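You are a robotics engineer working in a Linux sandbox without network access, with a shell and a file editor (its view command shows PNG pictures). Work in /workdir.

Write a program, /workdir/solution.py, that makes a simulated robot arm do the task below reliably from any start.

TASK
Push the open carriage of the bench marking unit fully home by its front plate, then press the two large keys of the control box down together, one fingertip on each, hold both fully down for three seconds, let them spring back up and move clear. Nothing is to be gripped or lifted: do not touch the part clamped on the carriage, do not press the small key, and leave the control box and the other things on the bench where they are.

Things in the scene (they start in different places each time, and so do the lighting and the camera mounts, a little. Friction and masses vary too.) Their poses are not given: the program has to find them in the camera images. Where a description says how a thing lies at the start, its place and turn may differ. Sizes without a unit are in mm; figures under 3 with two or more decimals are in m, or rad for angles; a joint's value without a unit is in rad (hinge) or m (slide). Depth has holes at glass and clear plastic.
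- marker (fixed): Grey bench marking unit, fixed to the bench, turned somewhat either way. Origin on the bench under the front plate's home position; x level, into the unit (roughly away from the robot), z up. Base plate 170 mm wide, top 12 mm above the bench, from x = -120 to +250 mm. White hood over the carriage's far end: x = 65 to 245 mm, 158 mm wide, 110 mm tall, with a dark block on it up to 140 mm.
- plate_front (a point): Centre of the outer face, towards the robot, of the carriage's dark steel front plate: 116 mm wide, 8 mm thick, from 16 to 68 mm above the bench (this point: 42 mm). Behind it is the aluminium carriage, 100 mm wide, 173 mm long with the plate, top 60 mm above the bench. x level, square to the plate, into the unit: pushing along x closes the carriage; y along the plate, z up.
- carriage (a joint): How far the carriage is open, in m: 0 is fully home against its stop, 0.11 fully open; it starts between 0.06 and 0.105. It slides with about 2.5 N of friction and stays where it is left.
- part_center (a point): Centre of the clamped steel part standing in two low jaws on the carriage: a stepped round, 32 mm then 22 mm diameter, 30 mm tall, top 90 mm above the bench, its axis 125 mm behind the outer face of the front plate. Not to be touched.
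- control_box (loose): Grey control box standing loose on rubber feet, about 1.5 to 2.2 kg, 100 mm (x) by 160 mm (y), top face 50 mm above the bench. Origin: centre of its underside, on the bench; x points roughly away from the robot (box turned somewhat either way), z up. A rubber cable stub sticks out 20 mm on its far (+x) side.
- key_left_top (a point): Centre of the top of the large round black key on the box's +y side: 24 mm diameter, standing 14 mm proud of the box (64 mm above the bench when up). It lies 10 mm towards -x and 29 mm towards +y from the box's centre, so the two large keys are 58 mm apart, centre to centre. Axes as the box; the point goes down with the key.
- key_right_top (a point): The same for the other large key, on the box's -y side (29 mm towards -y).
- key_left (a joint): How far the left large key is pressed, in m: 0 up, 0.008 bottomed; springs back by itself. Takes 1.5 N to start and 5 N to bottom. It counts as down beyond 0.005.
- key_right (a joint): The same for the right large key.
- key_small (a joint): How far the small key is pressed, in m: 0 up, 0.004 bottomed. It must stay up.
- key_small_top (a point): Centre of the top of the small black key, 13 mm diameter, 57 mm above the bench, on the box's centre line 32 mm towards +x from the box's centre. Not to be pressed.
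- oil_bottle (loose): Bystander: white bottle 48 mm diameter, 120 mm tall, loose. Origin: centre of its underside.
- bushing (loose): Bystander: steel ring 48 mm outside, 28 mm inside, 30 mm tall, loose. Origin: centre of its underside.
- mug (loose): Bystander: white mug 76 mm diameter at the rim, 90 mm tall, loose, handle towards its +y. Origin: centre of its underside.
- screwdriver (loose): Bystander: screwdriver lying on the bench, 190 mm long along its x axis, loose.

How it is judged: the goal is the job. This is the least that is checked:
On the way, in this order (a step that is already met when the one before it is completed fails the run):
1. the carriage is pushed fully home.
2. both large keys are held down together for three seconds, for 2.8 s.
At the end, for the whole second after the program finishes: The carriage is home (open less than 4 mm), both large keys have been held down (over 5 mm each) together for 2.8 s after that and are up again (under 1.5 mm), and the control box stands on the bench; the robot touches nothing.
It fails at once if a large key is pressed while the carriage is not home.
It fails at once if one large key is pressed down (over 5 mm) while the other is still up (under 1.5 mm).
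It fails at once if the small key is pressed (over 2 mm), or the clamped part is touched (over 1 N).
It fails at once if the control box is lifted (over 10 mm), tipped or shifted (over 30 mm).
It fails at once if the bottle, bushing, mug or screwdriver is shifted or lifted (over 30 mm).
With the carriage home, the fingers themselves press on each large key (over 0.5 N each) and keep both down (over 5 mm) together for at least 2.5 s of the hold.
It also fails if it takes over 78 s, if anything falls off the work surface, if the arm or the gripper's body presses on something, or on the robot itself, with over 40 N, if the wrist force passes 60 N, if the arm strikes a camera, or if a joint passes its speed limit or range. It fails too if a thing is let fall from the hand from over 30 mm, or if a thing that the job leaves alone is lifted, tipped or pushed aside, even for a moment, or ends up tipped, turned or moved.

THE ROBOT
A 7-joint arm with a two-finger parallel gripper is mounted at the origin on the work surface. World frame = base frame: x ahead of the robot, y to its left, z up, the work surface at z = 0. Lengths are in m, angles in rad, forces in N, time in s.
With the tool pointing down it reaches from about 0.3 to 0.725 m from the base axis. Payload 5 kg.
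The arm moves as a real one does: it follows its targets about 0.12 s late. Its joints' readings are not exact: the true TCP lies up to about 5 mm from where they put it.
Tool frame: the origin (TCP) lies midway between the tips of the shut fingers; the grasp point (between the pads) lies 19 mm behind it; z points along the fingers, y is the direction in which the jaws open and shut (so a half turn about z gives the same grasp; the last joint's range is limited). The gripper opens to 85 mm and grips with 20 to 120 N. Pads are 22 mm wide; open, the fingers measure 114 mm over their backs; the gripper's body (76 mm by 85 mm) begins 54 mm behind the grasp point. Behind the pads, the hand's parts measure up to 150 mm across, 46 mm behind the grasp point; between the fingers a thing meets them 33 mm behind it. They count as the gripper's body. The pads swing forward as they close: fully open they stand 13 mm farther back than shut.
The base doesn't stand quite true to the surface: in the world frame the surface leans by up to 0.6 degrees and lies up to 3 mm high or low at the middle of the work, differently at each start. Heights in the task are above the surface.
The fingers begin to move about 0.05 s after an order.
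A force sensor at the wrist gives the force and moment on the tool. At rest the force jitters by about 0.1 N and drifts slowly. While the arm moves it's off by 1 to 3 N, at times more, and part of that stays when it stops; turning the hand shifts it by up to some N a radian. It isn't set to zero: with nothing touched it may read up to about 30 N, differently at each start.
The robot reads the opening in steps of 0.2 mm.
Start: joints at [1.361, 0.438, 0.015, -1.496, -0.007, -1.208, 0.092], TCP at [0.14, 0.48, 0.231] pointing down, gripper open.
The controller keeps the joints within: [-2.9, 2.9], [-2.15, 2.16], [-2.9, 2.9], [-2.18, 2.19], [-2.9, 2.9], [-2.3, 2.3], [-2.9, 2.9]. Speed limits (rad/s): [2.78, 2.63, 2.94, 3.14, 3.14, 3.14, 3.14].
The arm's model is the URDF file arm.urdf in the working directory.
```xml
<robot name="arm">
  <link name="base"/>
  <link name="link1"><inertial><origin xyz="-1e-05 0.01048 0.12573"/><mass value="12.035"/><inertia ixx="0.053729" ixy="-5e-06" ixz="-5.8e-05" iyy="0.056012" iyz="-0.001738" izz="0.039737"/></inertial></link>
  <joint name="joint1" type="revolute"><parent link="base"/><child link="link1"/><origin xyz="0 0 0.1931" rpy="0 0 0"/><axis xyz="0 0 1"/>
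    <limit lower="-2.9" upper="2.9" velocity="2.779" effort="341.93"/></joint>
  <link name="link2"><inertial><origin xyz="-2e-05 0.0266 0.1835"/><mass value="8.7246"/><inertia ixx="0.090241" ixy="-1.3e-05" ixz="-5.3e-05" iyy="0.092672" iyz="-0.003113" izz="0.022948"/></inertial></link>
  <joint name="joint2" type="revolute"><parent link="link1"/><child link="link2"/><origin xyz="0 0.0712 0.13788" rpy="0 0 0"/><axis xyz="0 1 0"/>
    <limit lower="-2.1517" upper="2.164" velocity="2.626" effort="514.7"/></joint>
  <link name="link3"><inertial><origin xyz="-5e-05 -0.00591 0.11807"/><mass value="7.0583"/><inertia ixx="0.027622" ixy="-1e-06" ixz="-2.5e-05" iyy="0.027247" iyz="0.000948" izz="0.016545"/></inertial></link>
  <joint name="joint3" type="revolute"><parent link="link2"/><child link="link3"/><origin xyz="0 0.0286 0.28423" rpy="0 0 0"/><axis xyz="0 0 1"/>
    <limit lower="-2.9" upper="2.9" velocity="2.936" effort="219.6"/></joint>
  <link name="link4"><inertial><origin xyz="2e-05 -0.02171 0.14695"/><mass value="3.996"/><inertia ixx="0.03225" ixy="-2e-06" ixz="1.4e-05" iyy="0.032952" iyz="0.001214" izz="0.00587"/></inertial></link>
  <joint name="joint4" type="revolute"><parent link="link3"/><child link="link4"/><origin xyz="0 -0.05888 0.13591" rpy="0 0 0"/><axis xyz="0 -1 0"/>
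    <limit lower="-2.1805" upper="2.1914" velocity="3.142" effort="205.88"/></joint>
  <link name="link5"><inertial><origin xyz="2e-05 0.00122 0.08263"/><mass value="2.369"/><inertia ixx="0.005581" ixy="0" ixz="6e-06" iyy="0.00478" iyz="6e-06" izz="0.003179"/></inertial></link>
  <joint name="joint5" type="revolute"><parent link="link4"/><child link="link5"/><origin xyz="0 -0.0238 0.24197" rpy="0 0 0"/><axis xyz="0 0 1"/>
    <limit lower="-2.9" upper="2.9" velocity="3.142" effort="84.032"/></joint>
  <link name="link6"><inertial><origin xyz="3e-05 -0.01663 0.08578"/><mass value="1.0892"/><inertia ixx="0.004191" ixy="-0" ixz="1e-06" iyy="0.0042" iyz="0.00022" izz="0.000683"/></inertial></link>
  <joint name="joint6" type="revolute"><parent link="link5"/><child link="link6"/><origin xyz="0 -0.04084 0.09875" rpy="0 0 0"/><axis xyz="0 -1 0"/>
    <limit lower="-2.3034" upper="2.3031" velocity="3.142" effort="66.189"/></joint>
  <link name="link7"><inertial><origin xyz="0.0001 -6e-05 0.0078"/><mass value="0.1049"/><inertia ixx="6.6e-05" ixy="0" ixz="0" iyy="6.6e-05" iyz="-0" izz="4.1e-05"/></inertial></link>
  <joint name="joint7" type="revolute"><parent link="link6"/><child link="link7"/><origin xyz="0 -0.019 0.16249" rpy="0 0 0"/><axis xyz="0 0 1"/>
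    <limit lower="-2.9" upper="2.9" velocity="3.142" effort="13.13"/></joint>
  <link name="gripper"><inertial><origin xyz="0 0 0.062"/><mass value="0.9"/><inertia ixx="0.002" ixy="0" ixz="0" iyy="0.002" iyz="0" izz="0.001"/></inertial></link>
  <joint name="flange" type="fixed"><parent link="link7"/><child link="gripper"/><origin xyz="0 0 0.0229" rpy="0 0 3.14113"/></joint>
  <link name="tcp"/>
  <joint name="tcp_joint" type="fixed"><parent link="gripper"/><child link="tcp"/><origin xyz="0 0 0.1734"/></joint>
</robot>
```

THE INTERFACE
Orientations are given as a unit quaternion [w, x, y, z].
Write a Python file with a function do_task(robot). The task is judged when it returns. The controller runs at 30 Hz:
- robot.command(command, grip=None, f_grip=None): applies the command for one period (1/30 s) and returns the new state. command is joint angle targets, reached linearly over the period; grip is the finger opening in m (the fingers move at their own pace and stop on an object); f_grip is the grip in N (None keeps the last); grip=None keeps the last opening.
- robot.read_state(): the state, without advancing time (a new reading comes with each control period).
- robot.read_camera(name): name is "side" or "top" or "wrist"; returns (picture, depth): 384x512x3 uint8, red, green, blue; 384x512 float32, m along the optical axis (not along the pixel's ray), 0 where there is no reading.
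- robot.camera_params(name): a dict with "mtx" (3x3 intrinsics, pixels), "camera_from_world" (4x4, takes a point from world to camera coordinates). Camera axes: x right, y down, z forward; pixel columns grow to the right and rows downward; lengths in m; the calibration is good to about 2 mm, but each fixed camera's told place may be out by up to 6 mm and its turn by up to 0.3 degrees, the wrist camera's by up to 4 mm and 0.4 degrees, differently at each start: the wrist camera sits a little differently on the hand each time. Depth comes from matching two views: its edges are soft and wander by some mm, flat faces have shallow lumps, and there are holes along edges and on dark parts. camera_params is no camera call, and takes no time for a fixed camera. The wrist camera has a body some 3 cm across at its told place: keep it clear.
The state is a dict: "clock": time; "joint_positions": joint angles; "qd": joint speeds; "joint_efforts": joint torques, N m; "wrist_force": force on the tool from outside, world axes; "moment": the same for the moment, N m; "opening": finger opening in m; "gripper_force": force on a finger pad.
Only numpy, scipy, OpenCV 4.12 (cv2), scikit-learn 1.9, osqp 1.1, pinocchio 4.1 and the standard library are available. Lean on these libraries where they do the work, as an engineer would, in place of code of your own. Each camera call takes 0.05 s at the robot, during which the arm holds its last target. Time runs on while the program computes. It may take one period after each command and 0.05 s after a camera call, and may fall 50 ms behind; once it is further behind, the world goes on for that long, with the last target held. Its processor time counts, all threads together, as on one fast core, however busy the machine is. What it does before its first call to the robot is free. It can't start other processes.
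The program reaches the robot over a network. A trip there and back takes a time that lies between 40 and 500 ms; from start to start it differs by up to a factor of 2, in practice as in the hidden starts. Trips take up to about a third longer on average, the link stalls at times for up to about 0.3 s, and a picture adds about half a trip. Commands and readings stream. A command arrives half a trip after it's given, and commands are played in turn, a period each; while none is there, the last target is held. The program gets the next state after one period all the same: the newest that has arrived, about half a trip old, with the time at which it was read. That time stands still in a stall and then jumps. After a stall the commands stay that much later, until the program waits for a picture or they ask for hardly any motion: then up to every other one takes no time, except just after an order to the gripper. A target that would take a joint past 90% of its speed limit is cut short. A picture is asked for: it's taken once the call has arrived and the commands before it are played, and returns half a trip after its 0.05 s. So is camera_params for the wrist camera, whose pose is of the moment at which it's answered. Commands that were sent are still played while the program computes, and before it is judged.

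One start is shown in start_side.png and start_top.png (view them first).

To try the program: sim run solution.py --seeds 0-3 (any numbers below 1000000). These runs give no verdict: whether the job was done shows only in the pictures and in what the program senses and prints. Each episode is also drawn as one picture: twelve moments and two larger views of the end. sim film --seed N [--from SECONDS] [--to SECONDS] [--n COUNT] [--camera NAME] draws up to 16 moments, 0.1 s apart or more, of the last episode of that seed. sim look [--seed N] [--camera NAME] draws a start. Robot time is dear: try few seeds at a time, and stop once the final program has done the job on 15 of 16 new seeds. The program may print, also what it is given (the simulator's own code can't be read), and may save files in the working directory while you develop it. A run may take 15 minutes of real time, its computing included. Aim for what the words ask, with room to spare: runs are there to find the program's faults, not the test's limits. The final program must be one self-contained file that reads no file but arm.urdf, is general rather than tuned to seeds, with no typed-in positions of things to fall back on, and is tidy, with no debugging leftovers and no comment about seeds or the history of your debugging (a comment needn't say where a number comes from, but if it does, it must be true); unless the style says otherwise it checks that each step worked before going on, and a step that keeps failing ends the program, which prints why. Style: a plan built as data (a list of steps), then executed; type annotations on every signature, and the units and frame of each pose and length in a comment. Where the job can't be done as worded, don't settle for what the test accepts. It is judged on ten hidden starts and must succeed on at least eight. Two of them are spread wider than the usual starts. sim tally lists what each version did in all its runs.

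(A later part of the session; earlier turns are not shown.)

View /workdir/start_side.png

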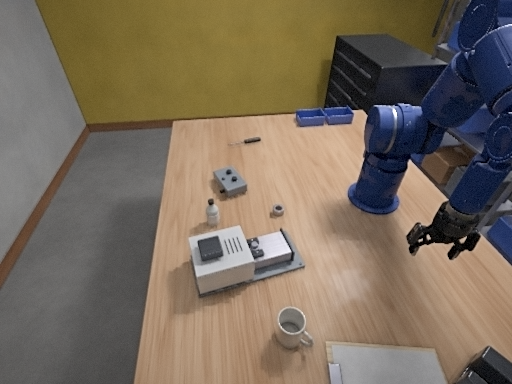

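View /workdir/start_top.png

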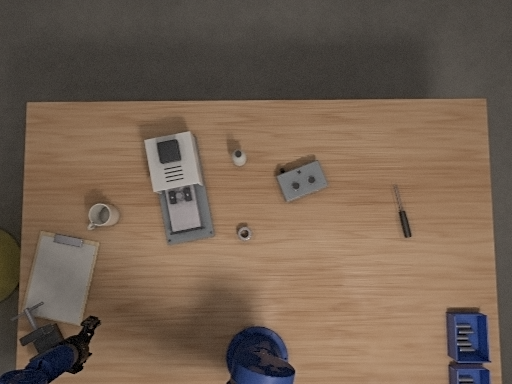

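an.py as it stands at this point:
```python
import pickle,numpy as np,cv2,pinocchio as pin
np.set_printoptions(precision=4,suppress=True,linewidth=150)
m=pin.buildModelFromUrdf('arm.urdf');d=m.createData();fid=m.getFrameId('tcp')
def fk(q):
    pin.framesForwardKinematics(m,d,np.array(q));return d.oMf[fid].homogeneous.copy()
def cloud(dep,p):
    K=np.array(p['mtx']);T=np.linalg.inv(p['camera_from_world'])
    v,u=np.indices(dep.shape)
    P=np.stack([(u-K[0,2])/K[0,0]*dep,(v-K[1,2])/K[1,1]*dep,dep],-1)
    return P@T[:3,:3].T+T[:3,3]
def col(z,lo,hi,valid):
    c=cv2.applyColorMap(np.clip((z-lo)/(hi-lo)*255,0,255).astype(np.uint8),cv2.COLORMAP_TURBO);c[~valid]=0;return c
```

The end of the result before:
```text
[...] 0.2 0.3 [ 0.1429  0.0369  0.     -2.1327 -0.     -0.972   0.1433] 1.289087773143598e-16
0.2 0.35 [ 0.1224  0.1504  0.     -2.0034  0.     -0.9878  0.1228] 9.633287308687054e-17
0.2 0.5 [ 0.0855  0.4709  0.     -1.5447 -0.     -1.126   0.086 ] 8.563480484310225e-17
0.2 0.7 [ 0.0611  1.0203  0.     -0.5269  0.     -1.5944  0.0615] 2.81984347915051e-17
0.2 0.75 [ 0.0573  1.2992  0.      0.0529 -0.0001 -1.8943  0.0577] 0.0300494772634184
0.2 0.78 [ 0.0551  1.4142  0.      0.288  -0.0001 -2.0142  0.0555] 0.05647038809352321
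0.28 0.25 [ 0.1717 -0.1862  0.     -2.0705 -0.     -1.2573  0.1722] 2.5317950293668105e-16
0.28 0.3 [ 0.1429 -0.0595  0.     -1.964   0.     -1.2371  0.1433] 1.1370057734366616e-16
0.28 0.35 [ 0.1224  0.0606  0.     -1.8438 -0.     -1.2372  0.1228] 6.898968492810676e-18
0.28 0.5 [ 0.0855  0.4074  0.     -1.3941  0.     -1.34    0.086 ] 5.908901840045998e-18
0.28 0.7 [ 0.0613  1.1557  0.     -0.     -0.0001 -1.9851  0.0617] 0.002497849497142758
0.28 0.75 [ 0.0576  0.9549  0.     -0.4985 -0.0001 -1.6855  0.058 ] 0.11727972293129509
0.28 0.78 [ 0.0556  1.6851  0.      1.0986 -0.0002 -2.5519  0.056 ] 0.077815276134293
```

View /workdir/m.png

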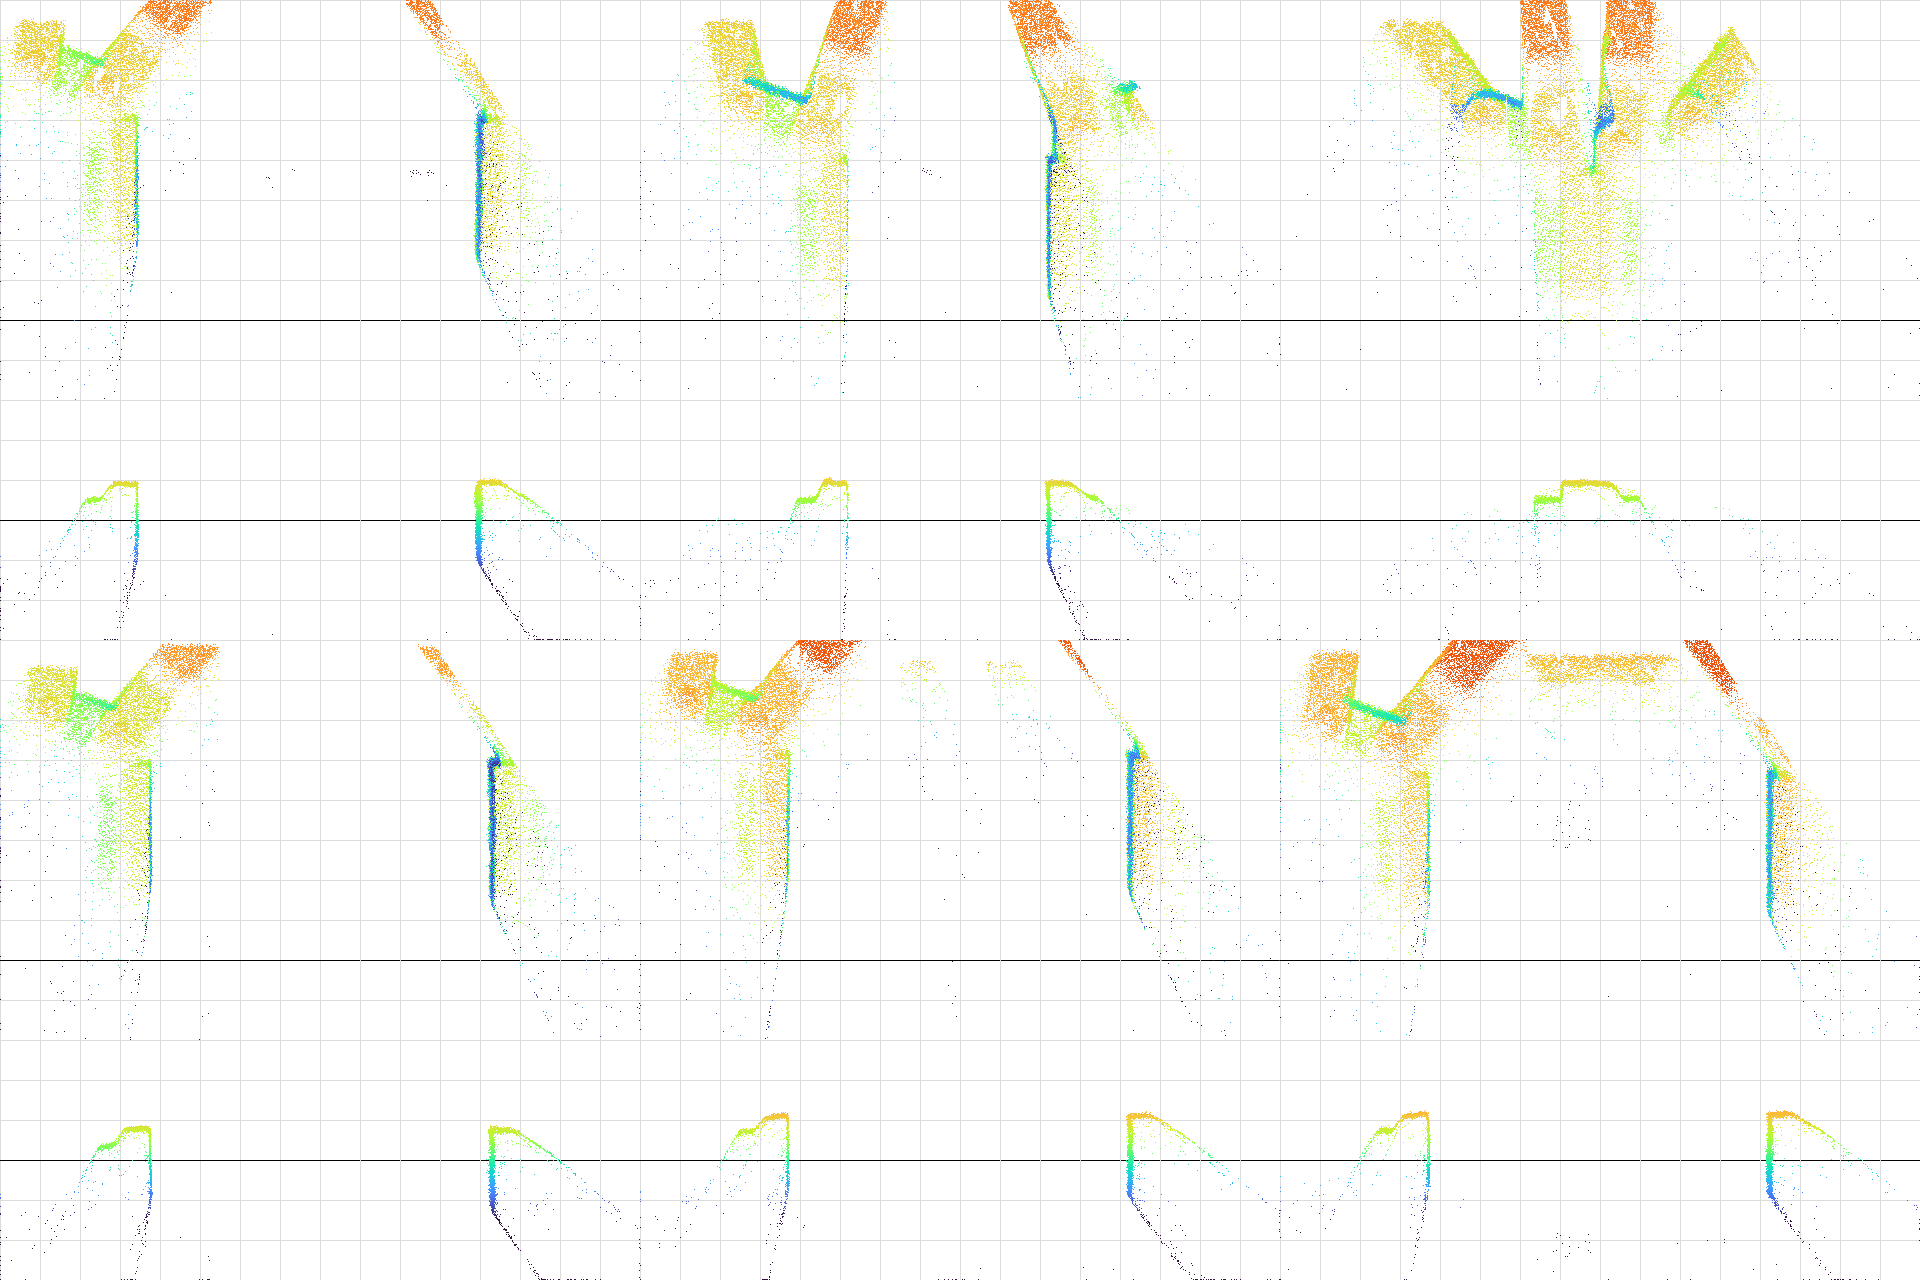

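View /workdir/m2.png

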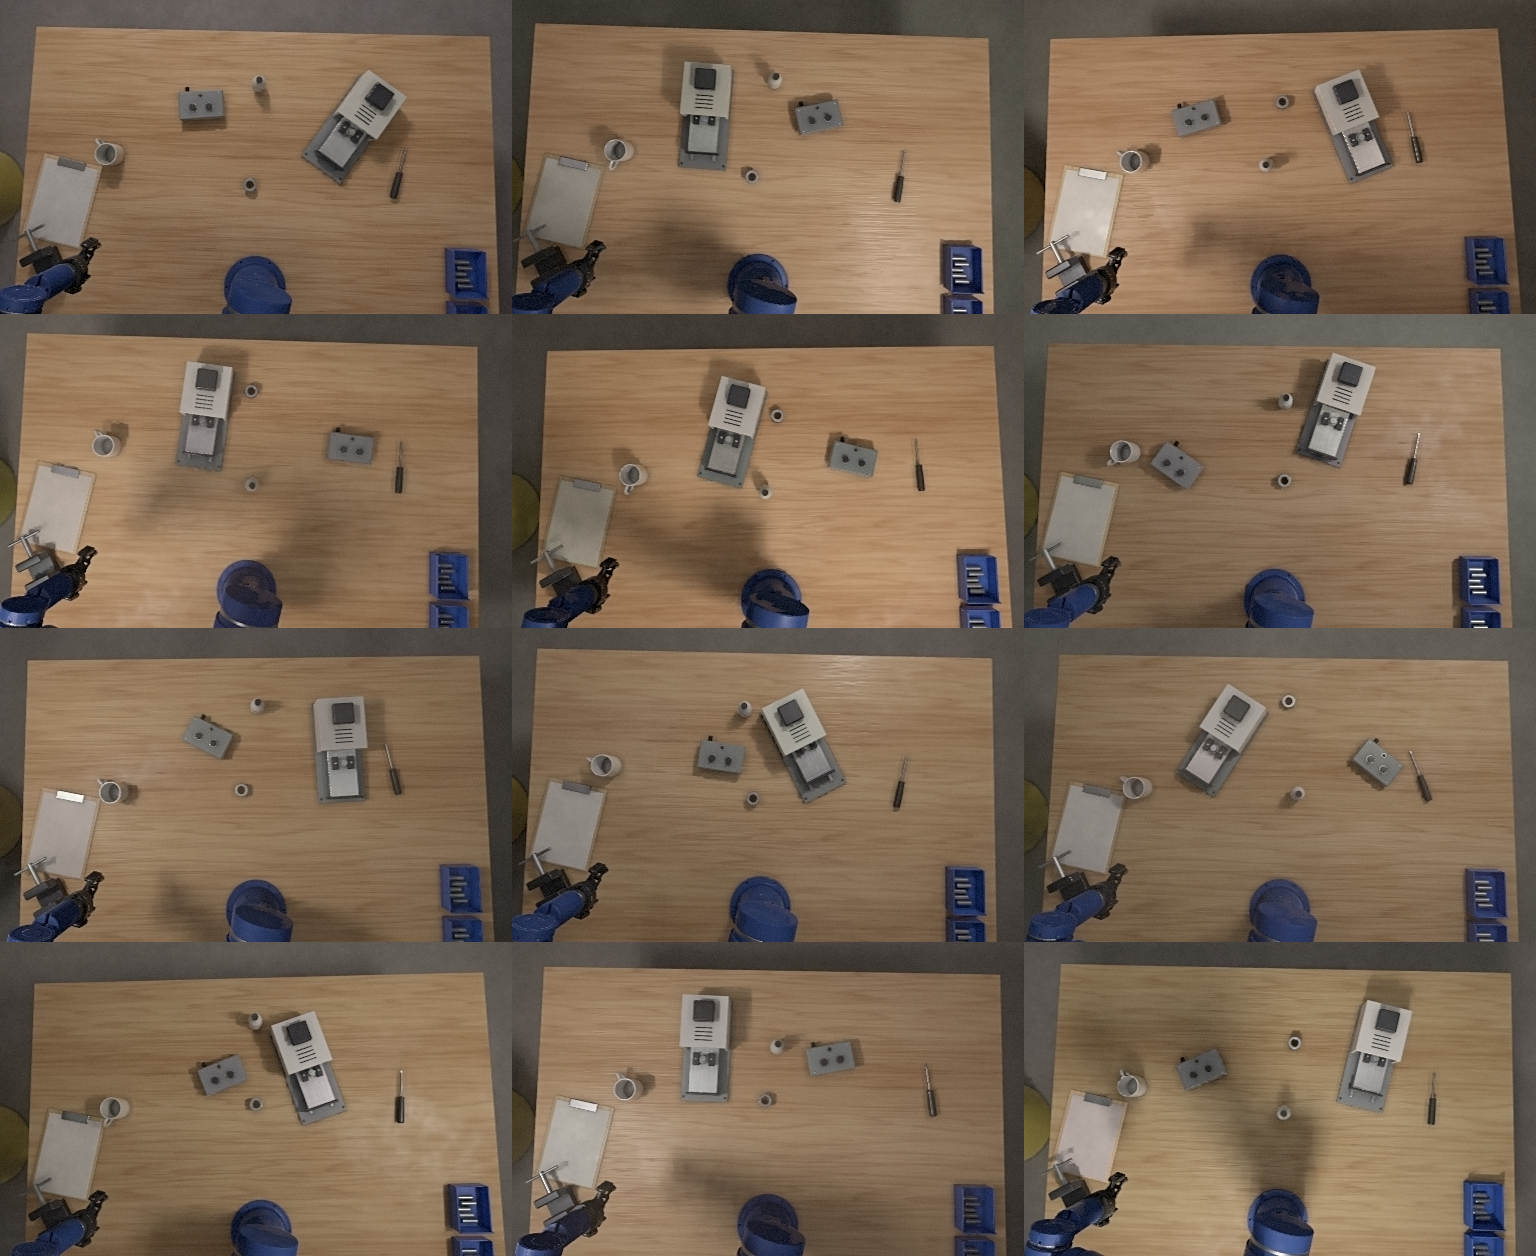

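```bash
cd /workdir; cat > core.py <<'E'
from __future__ import annotations
from dataclasses import dataclass
from typing import Any, Callable
import cv2, numpy as np, pinocchio as pin
from scipy.optimize import least_squares
from scipy.spatial.transform import Rotation
from scipy.special import expit
cv2.setNumThreads(1)
Array=np.ndarray
def pose(x=0.,y=0.,z=0.,yaw=0.):
    T=np.eye(4);T[:3,:3]=Rotation.from_euler('z',yaw).as_matrix();T[:3,3]=x,y,z;return T
DOWN=np.diag([1.,-1,-1,1])
def apply(T,P): return P@T[:3,:3].T+T[:3,3]
def unproject(depth,K):
    v,u=np.nonzero(depth>0);z=depth[v,u]
    return np.column_stack([(u-K[0,2])/K[0,0]*z,(v-K[1,2])/K[1,1]*z,z])
def fit_bench(P):
    P=P[np.abs(P[:,2])<.03][::7]
    A=np.column_stack([P[:,:2],np.ones(len(P))]);c=np.array([0,0,np.median(P[:,2])])
    for band in (.012,.008,.005,.004):
        k=np.abs(P[:,2]-A@c)<band;c=np.linalg.lstsq(A[k],P[k,2],rcond=None)[0]
    T=pose(z=c[2]);T[:3,:3]=Rotation.align_vectors([[-c[0],-c[1],1]],[[0,0,1]])[0].as_matrix();return T
def marker_shape(o): return [(-.12,.25,-.085,.085,.012),(-o,.065,-.05,.05,.06),(-o,-o+.008,-.058,.058,.068),(.065,.245,-.079,.079,.11)]
BOX=[(-.05,.05,-.08,.08,.05)]
def heights(shape,x,y,soft):
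    h=np.zeros_like(x)
    for x0,x1,y0,y1,top in shape:
        inside=np.minimum(np.minimum(x-x0,x1-x),np.minimum(y-y0,y1-y))
        h=h+expit(inside/soft)*(top-h)
    return h
CELL=.005;LO=np.array([.2,-.65]);N=(170,260)
def height_map(P):
    ij=np.floor((P[:,:2]-LO)/CELL+.5).astype(int);k=((ij>=0)&(ij<N)).all(1)
    H=np.zeros(N,np.float32);np.maximum.at(H,tuple(ij[k].T),P[k,2]);return cv2.medianBlur(H,3)
def match(H,shape,half):
    n=int(half/CELL);gx,gy=np.mgrid[-n:n+1,-n:n+1]*CELL;best=(np.inf,)
    Hp=cv2.copyMakeBorder(H,n,n,n,n,cv2.BORDER_CONSTANT,value=0)
    for yaw in np.radians(np.arange(-70,71,5)):
        c,s=np.cos(yaw),np.sin(yaw)
        t=heights(shape,c*gx+s*gy,-s*gx+c*gy,.002).astype(np.float32)
        mask=cv2.dilate((t>.006).astype(np.float32),np.ones((7,7)))
        cost=(cv2.matchTemplate(Hp*Hp,mask,cv2.TM_CCORR)-2*cv2.matchTemplate(Hp,t*mask,cv2.TM_CCORR)+(t*t*mask).sum())/mask.sum()
        i=np.unravel_index(cost.argmin(),cost.shape)
        if cost[i]<best[0]: best=(cost[i],*(LO+np.array(i)*CELL),yaw)
    return best
def refine(P,shape_of,p0,soft):
    def local(p):
        c,s=np.cos(p[2]),np.sin(p[2]);dx,dy=Q[:,0]-p[0],Q[:,1]-p[1];return c*dx+s*dy,-s*dx+c*dy
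    Q=P;x,y=local(p0);sh=np.array(shape_of(*p0[3:]))
    Q=P[(x>sh[:,0].min()-.02)&(x<sh[:,1].max()+.02)&(y>sh[:,2].min()-.02)&(y<sh[:,3].max()+.02)]
    Q=Q[::max(1,len(Q)//8000)]
    r=least_squares(lambda p:heights(shape_of(*p[3:]),*local(p),soft)-Q[:,2],p0,loss='soft_l1',f_scale=.005,x_scale='jac',max_nfev=20,ftol=1e-5)
    return r.x,np.median(abs(r.fun))
def survey(depth,par):
    P=apply(np.linalg.inv(par['camera_from_world']),unproject(depth,par['mtx']))
    P=P[(P[:,0]>.2)&(abs(P[:,1])<.65)&(P[:,2]>-.03)]
    B=fit_bench(P);P=apply(np.linalg.inv(B),P);H=height_map(P)
    a=match(H,marker_shape(.085),.28);b=match(H,BOX,.115)
    return B,a,b,refine(P,marker_shape,[*a[1:],.085],.002),refine(P,lambda:BOX,b[1:],.002)
class Arm:
    def __init__(s,robot):
        s.robot=robot;s.m=pin.buildModelFromUrdf('arm.urdf');s.d=s.m.createData();s.f=s.m.getFrameId('tcp')
        s.state=robot.read_state();s.q=np.array(s.state['joint_positions']);s.log=[]
    def fk(s,q):
        pin.framesForwardKinematics(s.m,s.d,np.array(q));return s.d.oMf[s.f].homogeneous.copy()
    def ik(s,T,q):
        q=q.copy();fr=[0,1,3,4,5,6]
        for _ in range(100):
            e=pin.log6(pin.SE3(np.linalg.inv(s.fk(q))@T)).vector
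            if np.linalg.norm(e)<1e-6: return q
            J=pin.computeFrameJacobian(s.m,s.d,q,s.f)[:,fr]
            dq=np.linalg.solve(J.T@J+1e-5*np.eye(6),J.T@e);q[fr]+=dq*min(1,.2/abs(dq).max())
        raise RuntimeError('ik')
    def send(s,q,grip=None):
        s.q=q;s.state=s.robot.command(q,grip=grip);s.log.append((q.copy(),s.state))
    def hold(s,t,grip=None):
        for _ in range(int(t*30)): s.send(s.q,grip)
    def swing(s,T,grip=None):
        q0=s.q;q1=s.ik(T,q0);n=int(30*max(1.,1.875*abs(q1-q0).max()/1.1))
        for u in np.arange(1,n+1)/n: s.send(q0+(q1-q0)*u**3*(10-15*u+6*u*u),grip)
    def line(s,T,v,grip=None,smooth=True):
        A=pin.SE3(s.fk(s.q));B=pin.SE3(T);n=int(30*max(.4,(1.875 if smooth else 1)*np.linalg.norm(A.translation-B.translation)/v))
        for u in np.arange(1,n+1)/n: s.send(s.ik(pin.SE3.Interpolate(A,B,u**3*(10-15*u+6*u*u) if smooth else u).homogeneous,s.q),grip)
E
python3 - <<'E'
from core import *
import pickle,time
np.set_printoptions(precision=4,suppress=True,linewidth=150)
for i in range(4):
    o=pickle.load(open(f'data/p{i}.pkl','rb'));t=time.process_time()
    r=survey(*o['top'][1:]);print(r[0][2],np.array(r[1]),np.array(r[2]),r[3],r[4],time.process_time()-t,sep='\n  ')
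E
cat > gather.py <<'E'
import pickle,os
exec(open('core.py').read())
def do_task(robot):
    out={};arm=Arm(robot)
    def shot(k,c='wrist'): out[k]=(*robot.read_camera(c),robot.camera_params(c),robot.read_state())
    shot('top','top');shot('start')
    B,_,_,(mk,_),(bx,_)=survey(*out['top'][1:3]);out['sv']=(B,mk,bx);print(mk,bx)
    M=B@pose(mk[0],mk[1],0,mk[2]);X=B@pose(bx[0],bx[1],0,bx[2])
    arm.swing(M@pose(-.035,0,.24)@DOWN);arm.hold(.5);shot('marker')
    arm.swing(X@pose(-.03,0,.2)@DOWN,.0515);arm.hold(.5);shot('box')
    arm.line(X@pose(-.035,0,.14)@DOWN,.15);arm.hold(.5);shot('box2')
    out['log']=arm.log
    n=len([f for f in os.listdir('data') if f.startswith('g')])
    pickle.dump(out,open(f'data/g{n}.pkl','wb'))
E
(cat core.py; grep -v 'exec(' gather.py) > gather_run.py
```

```text
[-0.0108  0.0047  0.9999  0.0015]
  [ 0.0002  0.475  -0.225   0.5236]
  [ 0.      0.585   0.29   -0.4363]
  (array([ 0.4755, -0.2208,  0.4884,  0.0957]), np.float64(0.0036036098004431708))
  (array([ 0.5839,  0.2917, -0.4317]), np.float64(0.0035177964322849545))
  0.9961776179999999
[ 0.0046  0.0076  1.     -0.0005]
  [ 0.0002  0.545   0.22   -0.1745]
  [ 0.0001  0.64   -0.135  -0.1745]
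  (array([ 0.5465,  0.2212, -0.1646,  0.1023]), np.float64(0.0034168946408894263))
  (array([ 0.6383, -0.1327, -0.2066]), np.float64(0.0034387572909242614))
  0.8301995839999998
[ 0.0084 -0.0002  1.     -0.0003]
  [ 0.0002  0.5    -0.205   0.2618]
  [0.   0.48 0.29 0.  ]
  (array([ 0.505 , -0.2069,  0.291 ,  0.0937]), np.float64(0.0035085383204659848))
  (array([ 0.4796,  0.2887, -0.025 ]), np.float64(0.003163381698231403))
  0.8117638670000002
[-0.008  -0.0023  1.      0.008 ]
  [ 0.0002  0.61    0.285  -0.2618]
  [ 0.      0.605  -0.31   -0.0873]
  (array([ 0.6118,  0.2814, -0.2245,  0.0798]), np.float64(0.00378324233277344))
  (array([ 0.6047, -0.3093, -0.0671]), np.float64(0.0034277383557749404))
  0.629528305
```

```bash
cd /workdir; sim run gather_run.py --seeds 14-15 | cut -c1-200; python3 - <<'E'
from an import *
from core import *
rows=[]
for i in range(2):
    o=pickle.load(open(f'data/g{i}.pkl','rb'));a=[];b=[]
    for k in ('marker','box','box2'):
        im,dep,p,s=o[k];P=apply(np.linalg.inv(o['sv'][0]),cloud(dep,p))
        a.append(im[...,::-1]);b.append(col(P[...,2],-.01,.12 if k=='marker' else .075,dep>0))
    rows+=[np.hstack(a),np.hstack(b)]
cv2.imwrite('m.png',np.vstack(rows))
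E
```

View /workdir/m.png

```text
seed 14: ran (9.97 s, 0.16 s of it while the program computed)
  peaks (forces smoothed over 0.04 s; joint_speed as a share of its limit): {'wrist_N': 0.83, 'joint_speed': 0.4}
  printed:
    [ 0.51691395 -0.17022486  0.49635074  0.06275613] [ 0.53244658  0.15920387 -0.15018119]
seed 15: ran (8.51 s, 0.14 s of it while the program computed)
  peaks (forces smoothed over 0.04 s; joint_speed as a share of its limit): {'wrist_N': 2.03, 'joint_speed': 0.4}
  printed:
    [ 0.5436498   0.26054395 -0.55582361  0.09735634] [ 0.52675223 -0.33880207 -0.66937347]
seed 14 drawn, picture: /workdir/pics/film_6_14.png
seed 15 drawn, picture: /workdir/pics/film_6_15.png
2 run
```

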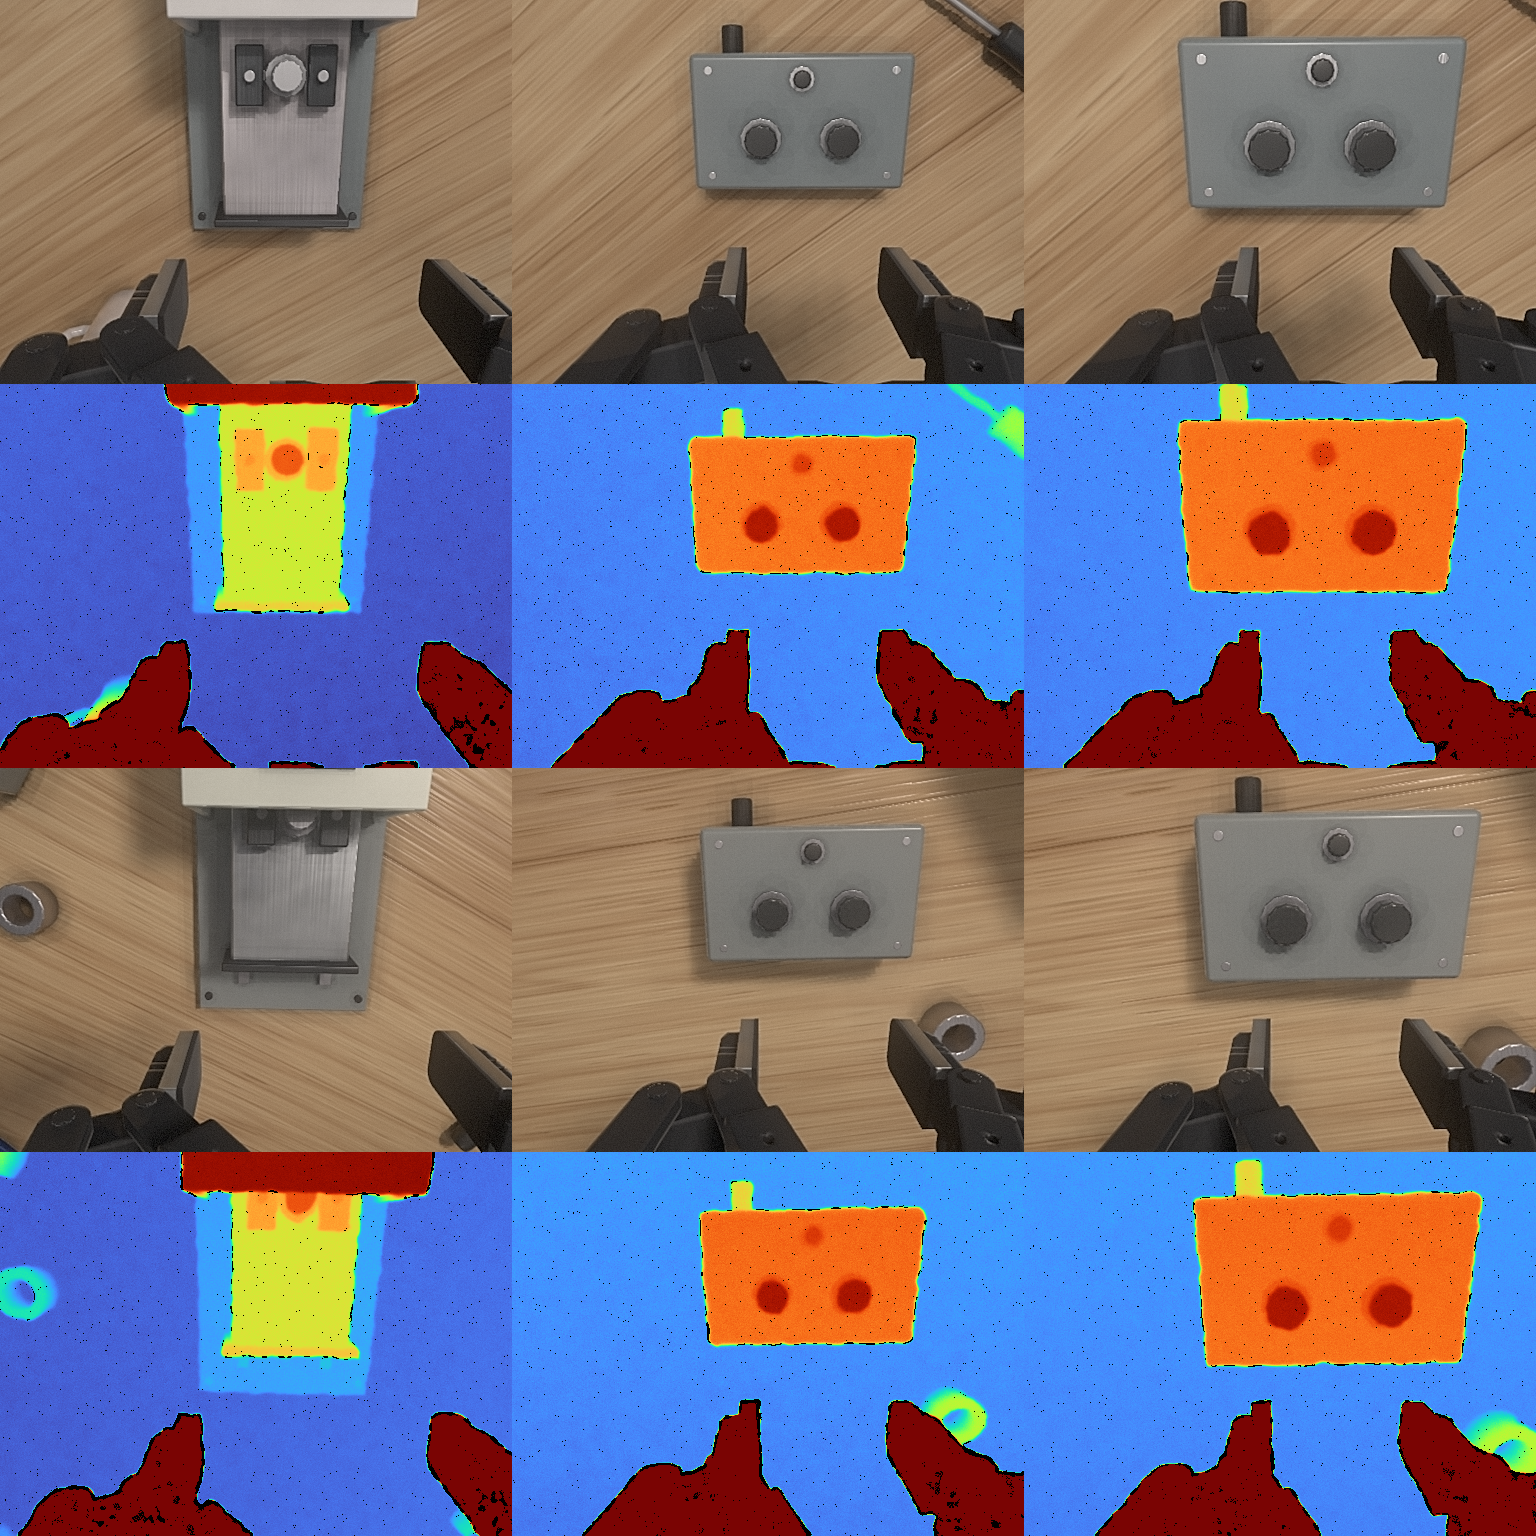

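```bash
cd /workdir; cat > t.py <<'E'
from an import *
from core import *
def calib(dep,p,q,op):
    T=np.linalg.inv(fk(q))@np.linalg.inv(p['camera_from_world'])
    Q=apply(T,unproject(dep,p['mtx']));Q=Q[(Q[:,2]>-.042)&(Q[:,2]<-.022)&(abs(abs(Q[:,1])-op/2)<.012)&(abs(Q[:,0])<.02)]
    x=np.percentile(Q[:,0],90)
    F=Q[(Q[:,0]<x-.006)&(Q[:,0]>x-.018)]
    l,r=np.percentile(F[F[:,1]<0,1],75),np.percentile(F[F[:,1]>0,1],25)
    return np.array([x-.011,(l+r)/2,r-l])*1000,len(Q),(F[:,1]<0).sum(),(F[:,1]>0).sum()
for i in range(4):
    o=pickle.load(open(f'data/p{i}.pkl','rb'));print(calib(*o['wrist'][1:],o['s']['joint_positions'],.085))
for i in range(2):
    o=pickle.load(open(f'data/g{i}.pkl','rb'))
    for k in('start','marker'): print(k,calib(*o[k][1:3],o[k][3]['joint_positions'],.085))
    B,mk,bx=o['sv'];print('top normal',B[:3,2],B[2,3])
    for k in('marker','box','box2'):
        im,dep,p,s=o[k];P=apply(np.linalg.inv(p['camera_from_world']),unproject(dep,p['mtx']))
        Bw=fit_bench(P);print(k,Bw[:3,2],Bw[2,3]);P=apply(np.linalg.inv(Bw),P)
        if k=='marker':
            L=apply(np.linalg.inv(pose(mk[0],mk[1],0,mk[2])),P)
            for h,w in((.11,.07),(.068,.05)):
                S=L[(abs(L[:,2]-h)<.003)&(abs(L[:,1])<.1)&(L[:,0]<(.2 if h>.1 else -mk[3]+.03))]
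                ys=np.arange(-w,w,.008);print(h,np.median(S[:,2]),np.percentile(S[:,1],[1,99]),np.array([np.percentile(S[abs(S[:,1]-y)<.004,0],2) for y in ys])*1000)
        else:
            L=apply(np.linalg.inv(pose(bx[0],bx[1],0,bx[2])),P)
            for y in(.029,-.029):
                S=L[(L[:,2]>.060)&(L[:,2]<.07)&(np.hypot(L[:,0]+.01,L[:,1]-y)<.028)];print('  ',S.mean(0)*1000,np.median(S[:,2]),S.std(0)*2000,len(S))
    if i==0:
      for q,s in o['log'][60:175:3]: print(round(s['clock'],2),fk(q)[:3,3]*1000,(fk(s['joint_positions'])-fk(q))[:3,3]*1000,s['wrist_force'],s['moment'])
E
python3 t.py
```

```text
(array([-1.6519, -3.0499, 85.0716]), 4069, np.int64(350), np.int64(1094))
(array([-3.2133,  0.2438, 84.9712]), 4003, np.int64(336), np.int64(892))
(array([ 0.1599, -0.239 , 85.1926]), 4042, np.int64(332), np.int64(1039))
(array([ 0.5362, -0.2522, 84.9048]), 4241, np.int64(302), np.int64(1152))
start (array([ 0.3344, -3.8172, 85.1964]), 3915, np.int64(416), np.int64(1020))
marker (array([ 0.2907, -3.6755, 85.1404]), 4091, np.int64(431), np.int64(1050))
top normal [ 0.0018 -0.0102  0.9999] -0.0052171320074171435
marker [-0.006  -0.0087  0.9999] -0.005502384600436053
0.11 0.1105222344134382 [-0.0767  0.0746] [73.0415 72.8374 72.8852 73.4127 73.1311 74.0827 73.3426 73.5711 73.2908 73.5315 73.3551 73.3738 73.5478 73.4588 72.9015 73.3362 73.3526 72.8968]
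0.068 0.06763313096146968 [-0.0564  0.0532] [-85.8064 -87.1471 -87.5322 -86.6924 -86.6014 -85.7674 -85.135  -85.671  -87.3348 -87.2993 -84.929  -85.1632 -85.6248]
box [ 0.0035 -0.0019  1.    ] -0.00202023514202617
   [-2.1419 25.0145 63.8672] 0.06409331777986485 [12.2962 11.1862  2.5211] 851
   [ -1.5377 -32.4821  63.9399] 0.0641716275648516 [11.6561 11.8229  2.292 ] 865
box2 [ 0.0025 -0.0034  1.    ] -0.0017328759919985975
   [-1.9704 26.534  64.0349] 0.06423315655799976 [11.8805 11.3522  2.2421] 1368
   [ -1.3886 -30.8101  63.9447] 0.06413782626850038 [11.7603 11.8825  2.1458] 1433
2.58 [514.3626 276.5643 236.6561] [ 0.1526 -0.1833  0.4004] [-4.3474 -4.9623  8.9986] [ 0.105  -0.3622 -0.1311]
2.66 [514.3626 276.5643 236.6561] [ 0.1185 -0.0876  0.3548] [-4.2952 -4.7802  8.7947] [ 0.1038 -0.3715 -0.1399]
2.76 [514.3626 276.5643 236.6561] [ 0.0753 -0.0284  0.2147] [-4.3113 -4.5487  8.8487] [ 0.1056 -0.3811 -0.1319]
3.13 [514.8463 275.7149 236.5845] [-0.48    0.8439  0.0786] [-4.2565 -4.9497  9.0296] [ 0.1137 -0.3839 -0.1417]
3.23 [517.8719 270.3252 236.1321] [-3.4645  6.2411  0.5533] [-4.2415 -4.8059  8.8532] [ 0.1086 -0.3697 -0.1459]
3.33 [524.9189 257.2206 235.0429] [-10.3989  19.0315   1.5127] [-4.9794 -4.2302  9.0959] [ 0.1362 -0.3569 -0.1494]
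3.39 [536.1791 234.4202 233.1811] [-20.6213  39.8278   3.1755] [-4.8953 -3.7279  9.0489] [ 0.1506 -0.3485 -0.1274]
3.39 [550.551  200.9489 230.5135] [-34.9931  73.2992   5.843 ] [-4.8953 -3.7279  9.0489] [ 0.1506 -0.3485 -0.1274]
3.62 [565.8707 156.8355 227.0926] [-37.6993  91.4668   7.2165] [-4.5019 -5.1387  9.3449] [ 0.0352 -0.4135 -0.1391]
3.72 [579.3847 103.215  223.0403] [-48.4888 139.1258  10.8529] [-7.2837 -1.2385 10.1341] [ 0.2193 -0.3271 -0.1245]
3.82 [588.3968  42.376  218.5315] [-48.1943 177.7921  13.9297] [-6.57   -0.9916  7.8258] [ 0.2137 -0.3515 -0.131 ]
3.93 [590.9462 -22.3919 213.778 ] [-32.4862 196.3074  15.1273] [-4.7378 -4.9455  9.7879] [ 0.1719 -0.3915 -0.1433]
4.03 [586.332  -87.2042 209.0113] [-12.9211 209.6569  15.9792] [-4.2235 -2.3465 10.3754] [ 0.132  -0.4177 -0.1289]
4.12 [ 575.3156 -148.1637  204.4656] [  8.5281 216.6823  16.5828] [-5.2035 -5.3654 10.5141] [ 0.1348 -0.4113 -0.1522]
4.23 [ 559.9302 -201.9491  200.3598] [ 29.7346 201.2955  15.7416] [-3.7569 -2.3373  7.8289] [ 0.0871 -0.4312 -0.1319]
4.31 [ 542.9589 -246.2341  196.8785] [ 45.8879 196.3792  15.7693] [-4.3651 -7.6701  9.1092] [ 0.0651 -0.4424 -0.1368]
4.43 [ 527.2432 -279.853   194.1541] [ 51.4454 150.6862  12.8124] [-2.9867 -8.2774 10.7065] [ 0.0216 -0.4212 -0.141 ]
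4.53 [ 515.0122 -302.7603  192.2476] [ 49.4846 116.7723  10.5968] [-3.2959 -6.4808  7.7595] [ 0.0049 -0.3722 -0.1436]
4.63 [ 507.3836 -315.9278  191.1303] [40.2458 81.981   8.101 ] [-2.1646 -5.7624  8.6081] [-0.0117 -0.377  -0.1396]
4.71 [ 504.1134 -321.3437  190.6658] [30.9864 58.3434  6.3426] [-3.0345 -4.2571  8.6822] [-0.0157 -0.3421 -0.1397]
4.83 [ 503.5908 -322.1972  190.5923] [14.8906 26.0645  3.8546] [-4.613  -5.4104  8.211 ] [ 0.0009 -0.3199 -0.1494]
4.93 [ 503.5908 -322.1972  190.5923] [4.9093 8.0096 2.3795] [-2.712  -6.071   8.4129] [-0.0043 -0.331  -0.1494]
5.02 [ 503.5908 -322.1972  190.5923] [1.9443 1.375  1.8869] [-3.335  -5.355  10.1838] [ 0.0045 -0.3477 -0.1478]
5.12 [ 503.5908 -322.1972  190.5923] [0.987  0.2607 1.1756] [-3.9751 -4.7636  9.4294] [ 0.079  -0.3938 -0.1543]
5.23 [ 503.5908 -322.1972  190.5923] [0.4182 0.5393 0.4077] [-4.1828 -4.8255  9.1758] [ 0.0788 -0.3587 -0.1562]
5.33 [ 503.5908 -322.1972  190.5923] [0.3645 0.5791 0.1968] [-4.1901 -4.9245  9.2225] [ 0.0731 -0.3723 -0.1536]
5.66 [ 503.5077 -322.121   189.3663] [0.1143 0.012  1.2288] [-4.357  -4.55    9.0409] [ 0.0622 -0.3779 -0.1466]
5.78 [ 503.071  -321.7187  182.8624] [ 0.5056 -0.539   7.6876] [-4.3943 -4.5466  9.2374] [ 0.0636 -0.3714 -0.1392]
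5.88 [ 502.2472 -320.9603  170.6104] [ 1.7695 -1.5518 19.0037] [-4.212  -4.8428  9.4083] [ 0.0757 -0.3755 -0.1626]
5.97 [ 501.2333 -320.0268  155.5313] [ 2.7935 -2.5149 28.333 ] [-4.0968 -4.4504  9.2017] [ 0.0618 -0.3781 -0.1515]
6.08 [ 500.3169 -319.1832  141.9035] [ 2.1454 -2.4241 28.392 ] [-4.2961 -4.1961  9.7907] [ 0.0717 -0.3798 -0.1457]
6.17 [ 499.7402 -318.6523  133.3267] [ 1.0535 -1.9854 23.9924] [-4.3854 -5.2745 10.014 ] [ 0.0771 -0.3742 -0.1524]
6.28 [ 499.5627 -318.4888  130.6869] [-0.9037 -0.8489 10.1055] [-3.936  -4.5884  9.831 ] [ 0.0635 -0.3757 -0.153 ]
6.37 [ 499.5592 -318.4856  130.6343] [-1.7202 -0.295   2.4233] [-4.6525 -4.3379  8.4577] [ 0.0613 -0.3559 -0.1447]
6.48 [ 499.5592 -318.4856  130.6343] [-0.9488  0.1449 -0.8474] [-4.4034 -4.6145  8.5807] [ 0.0579 -0.3737 -0.1385]
6.57 [ 499.5592 -318.4856  130.6343] [-0.3638  0.1595 -0.8237] [-4.4166 -4.4147  9.1065] [ 0.0643 -0.3695 -0.158 ]
6.57 [ 499.5592 -318.4856  130.6343] [-0.3638  0.1595 -0.8237] [-4.4166 -4.4147  9.1065] [ 0.0643 -0.3695 -0.158 ]
6.57 [ 499.5592 -318.4856  130.6343] [-0.3638  0.1595 -0.8237] [-4.4166 -4.4147  9.1065] [ 0.0643 -0.3695 -0.158 ]
start (array([-1.9006,  0.5948, 85.0211]), 4379, np.int64(352), np.int64(1180))
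marker (array([-1.8197,  0.6327, 85.0886]), 4473, np.int64(349), np.int64(1198))
top normal [-0.002   0.0038  1.    ] -0.006353086888983882
marker [-0.0054  0.0109  0.9999] -0.003401354328365856
0.11 0.10999181235326891 [-0.0871  0.0641] [59.9019 59.8411 60.3993 60.3748 59.7987 59.7674 60.4054 60.4972 60.5763 61.0287 61.7423 61.4203 61.1849 60.9438 61.5697 61.5495 61.4987 61.5488]
0.068 0.06721684417136214 [-0.0631  0.0459] [-66.4512 -64.5875 -63.4607 -64.5633 -64.7408 -64.621  -64.6713 -63.9875 -64.9016 -64.6923 -64.0431 -64.8988 -64.8981]
box [-0.0133  0.0073  0.9999] -0.005516853185093577
   [-4.035  16.8754 63.6364] 0.06383840281267827 [11.4493 10.7181  2.2623] 762
   [ -3.2396 -40.5602  63.609 ] 0.06378830464334713 [11.6204 11.7458  2.2589] 848
box2 [-0.013   0.0067  0.9999] -0.005535773201589535
   [-5.171  17.1751 63.7104] 0.06389373302955596 [11.9048 11.3213  2.0525] 1345
   [ -3.6736 -40.5074  63.6071] 0.06378205895833224 [11.5611 11.4282  2.1069] 1333
```

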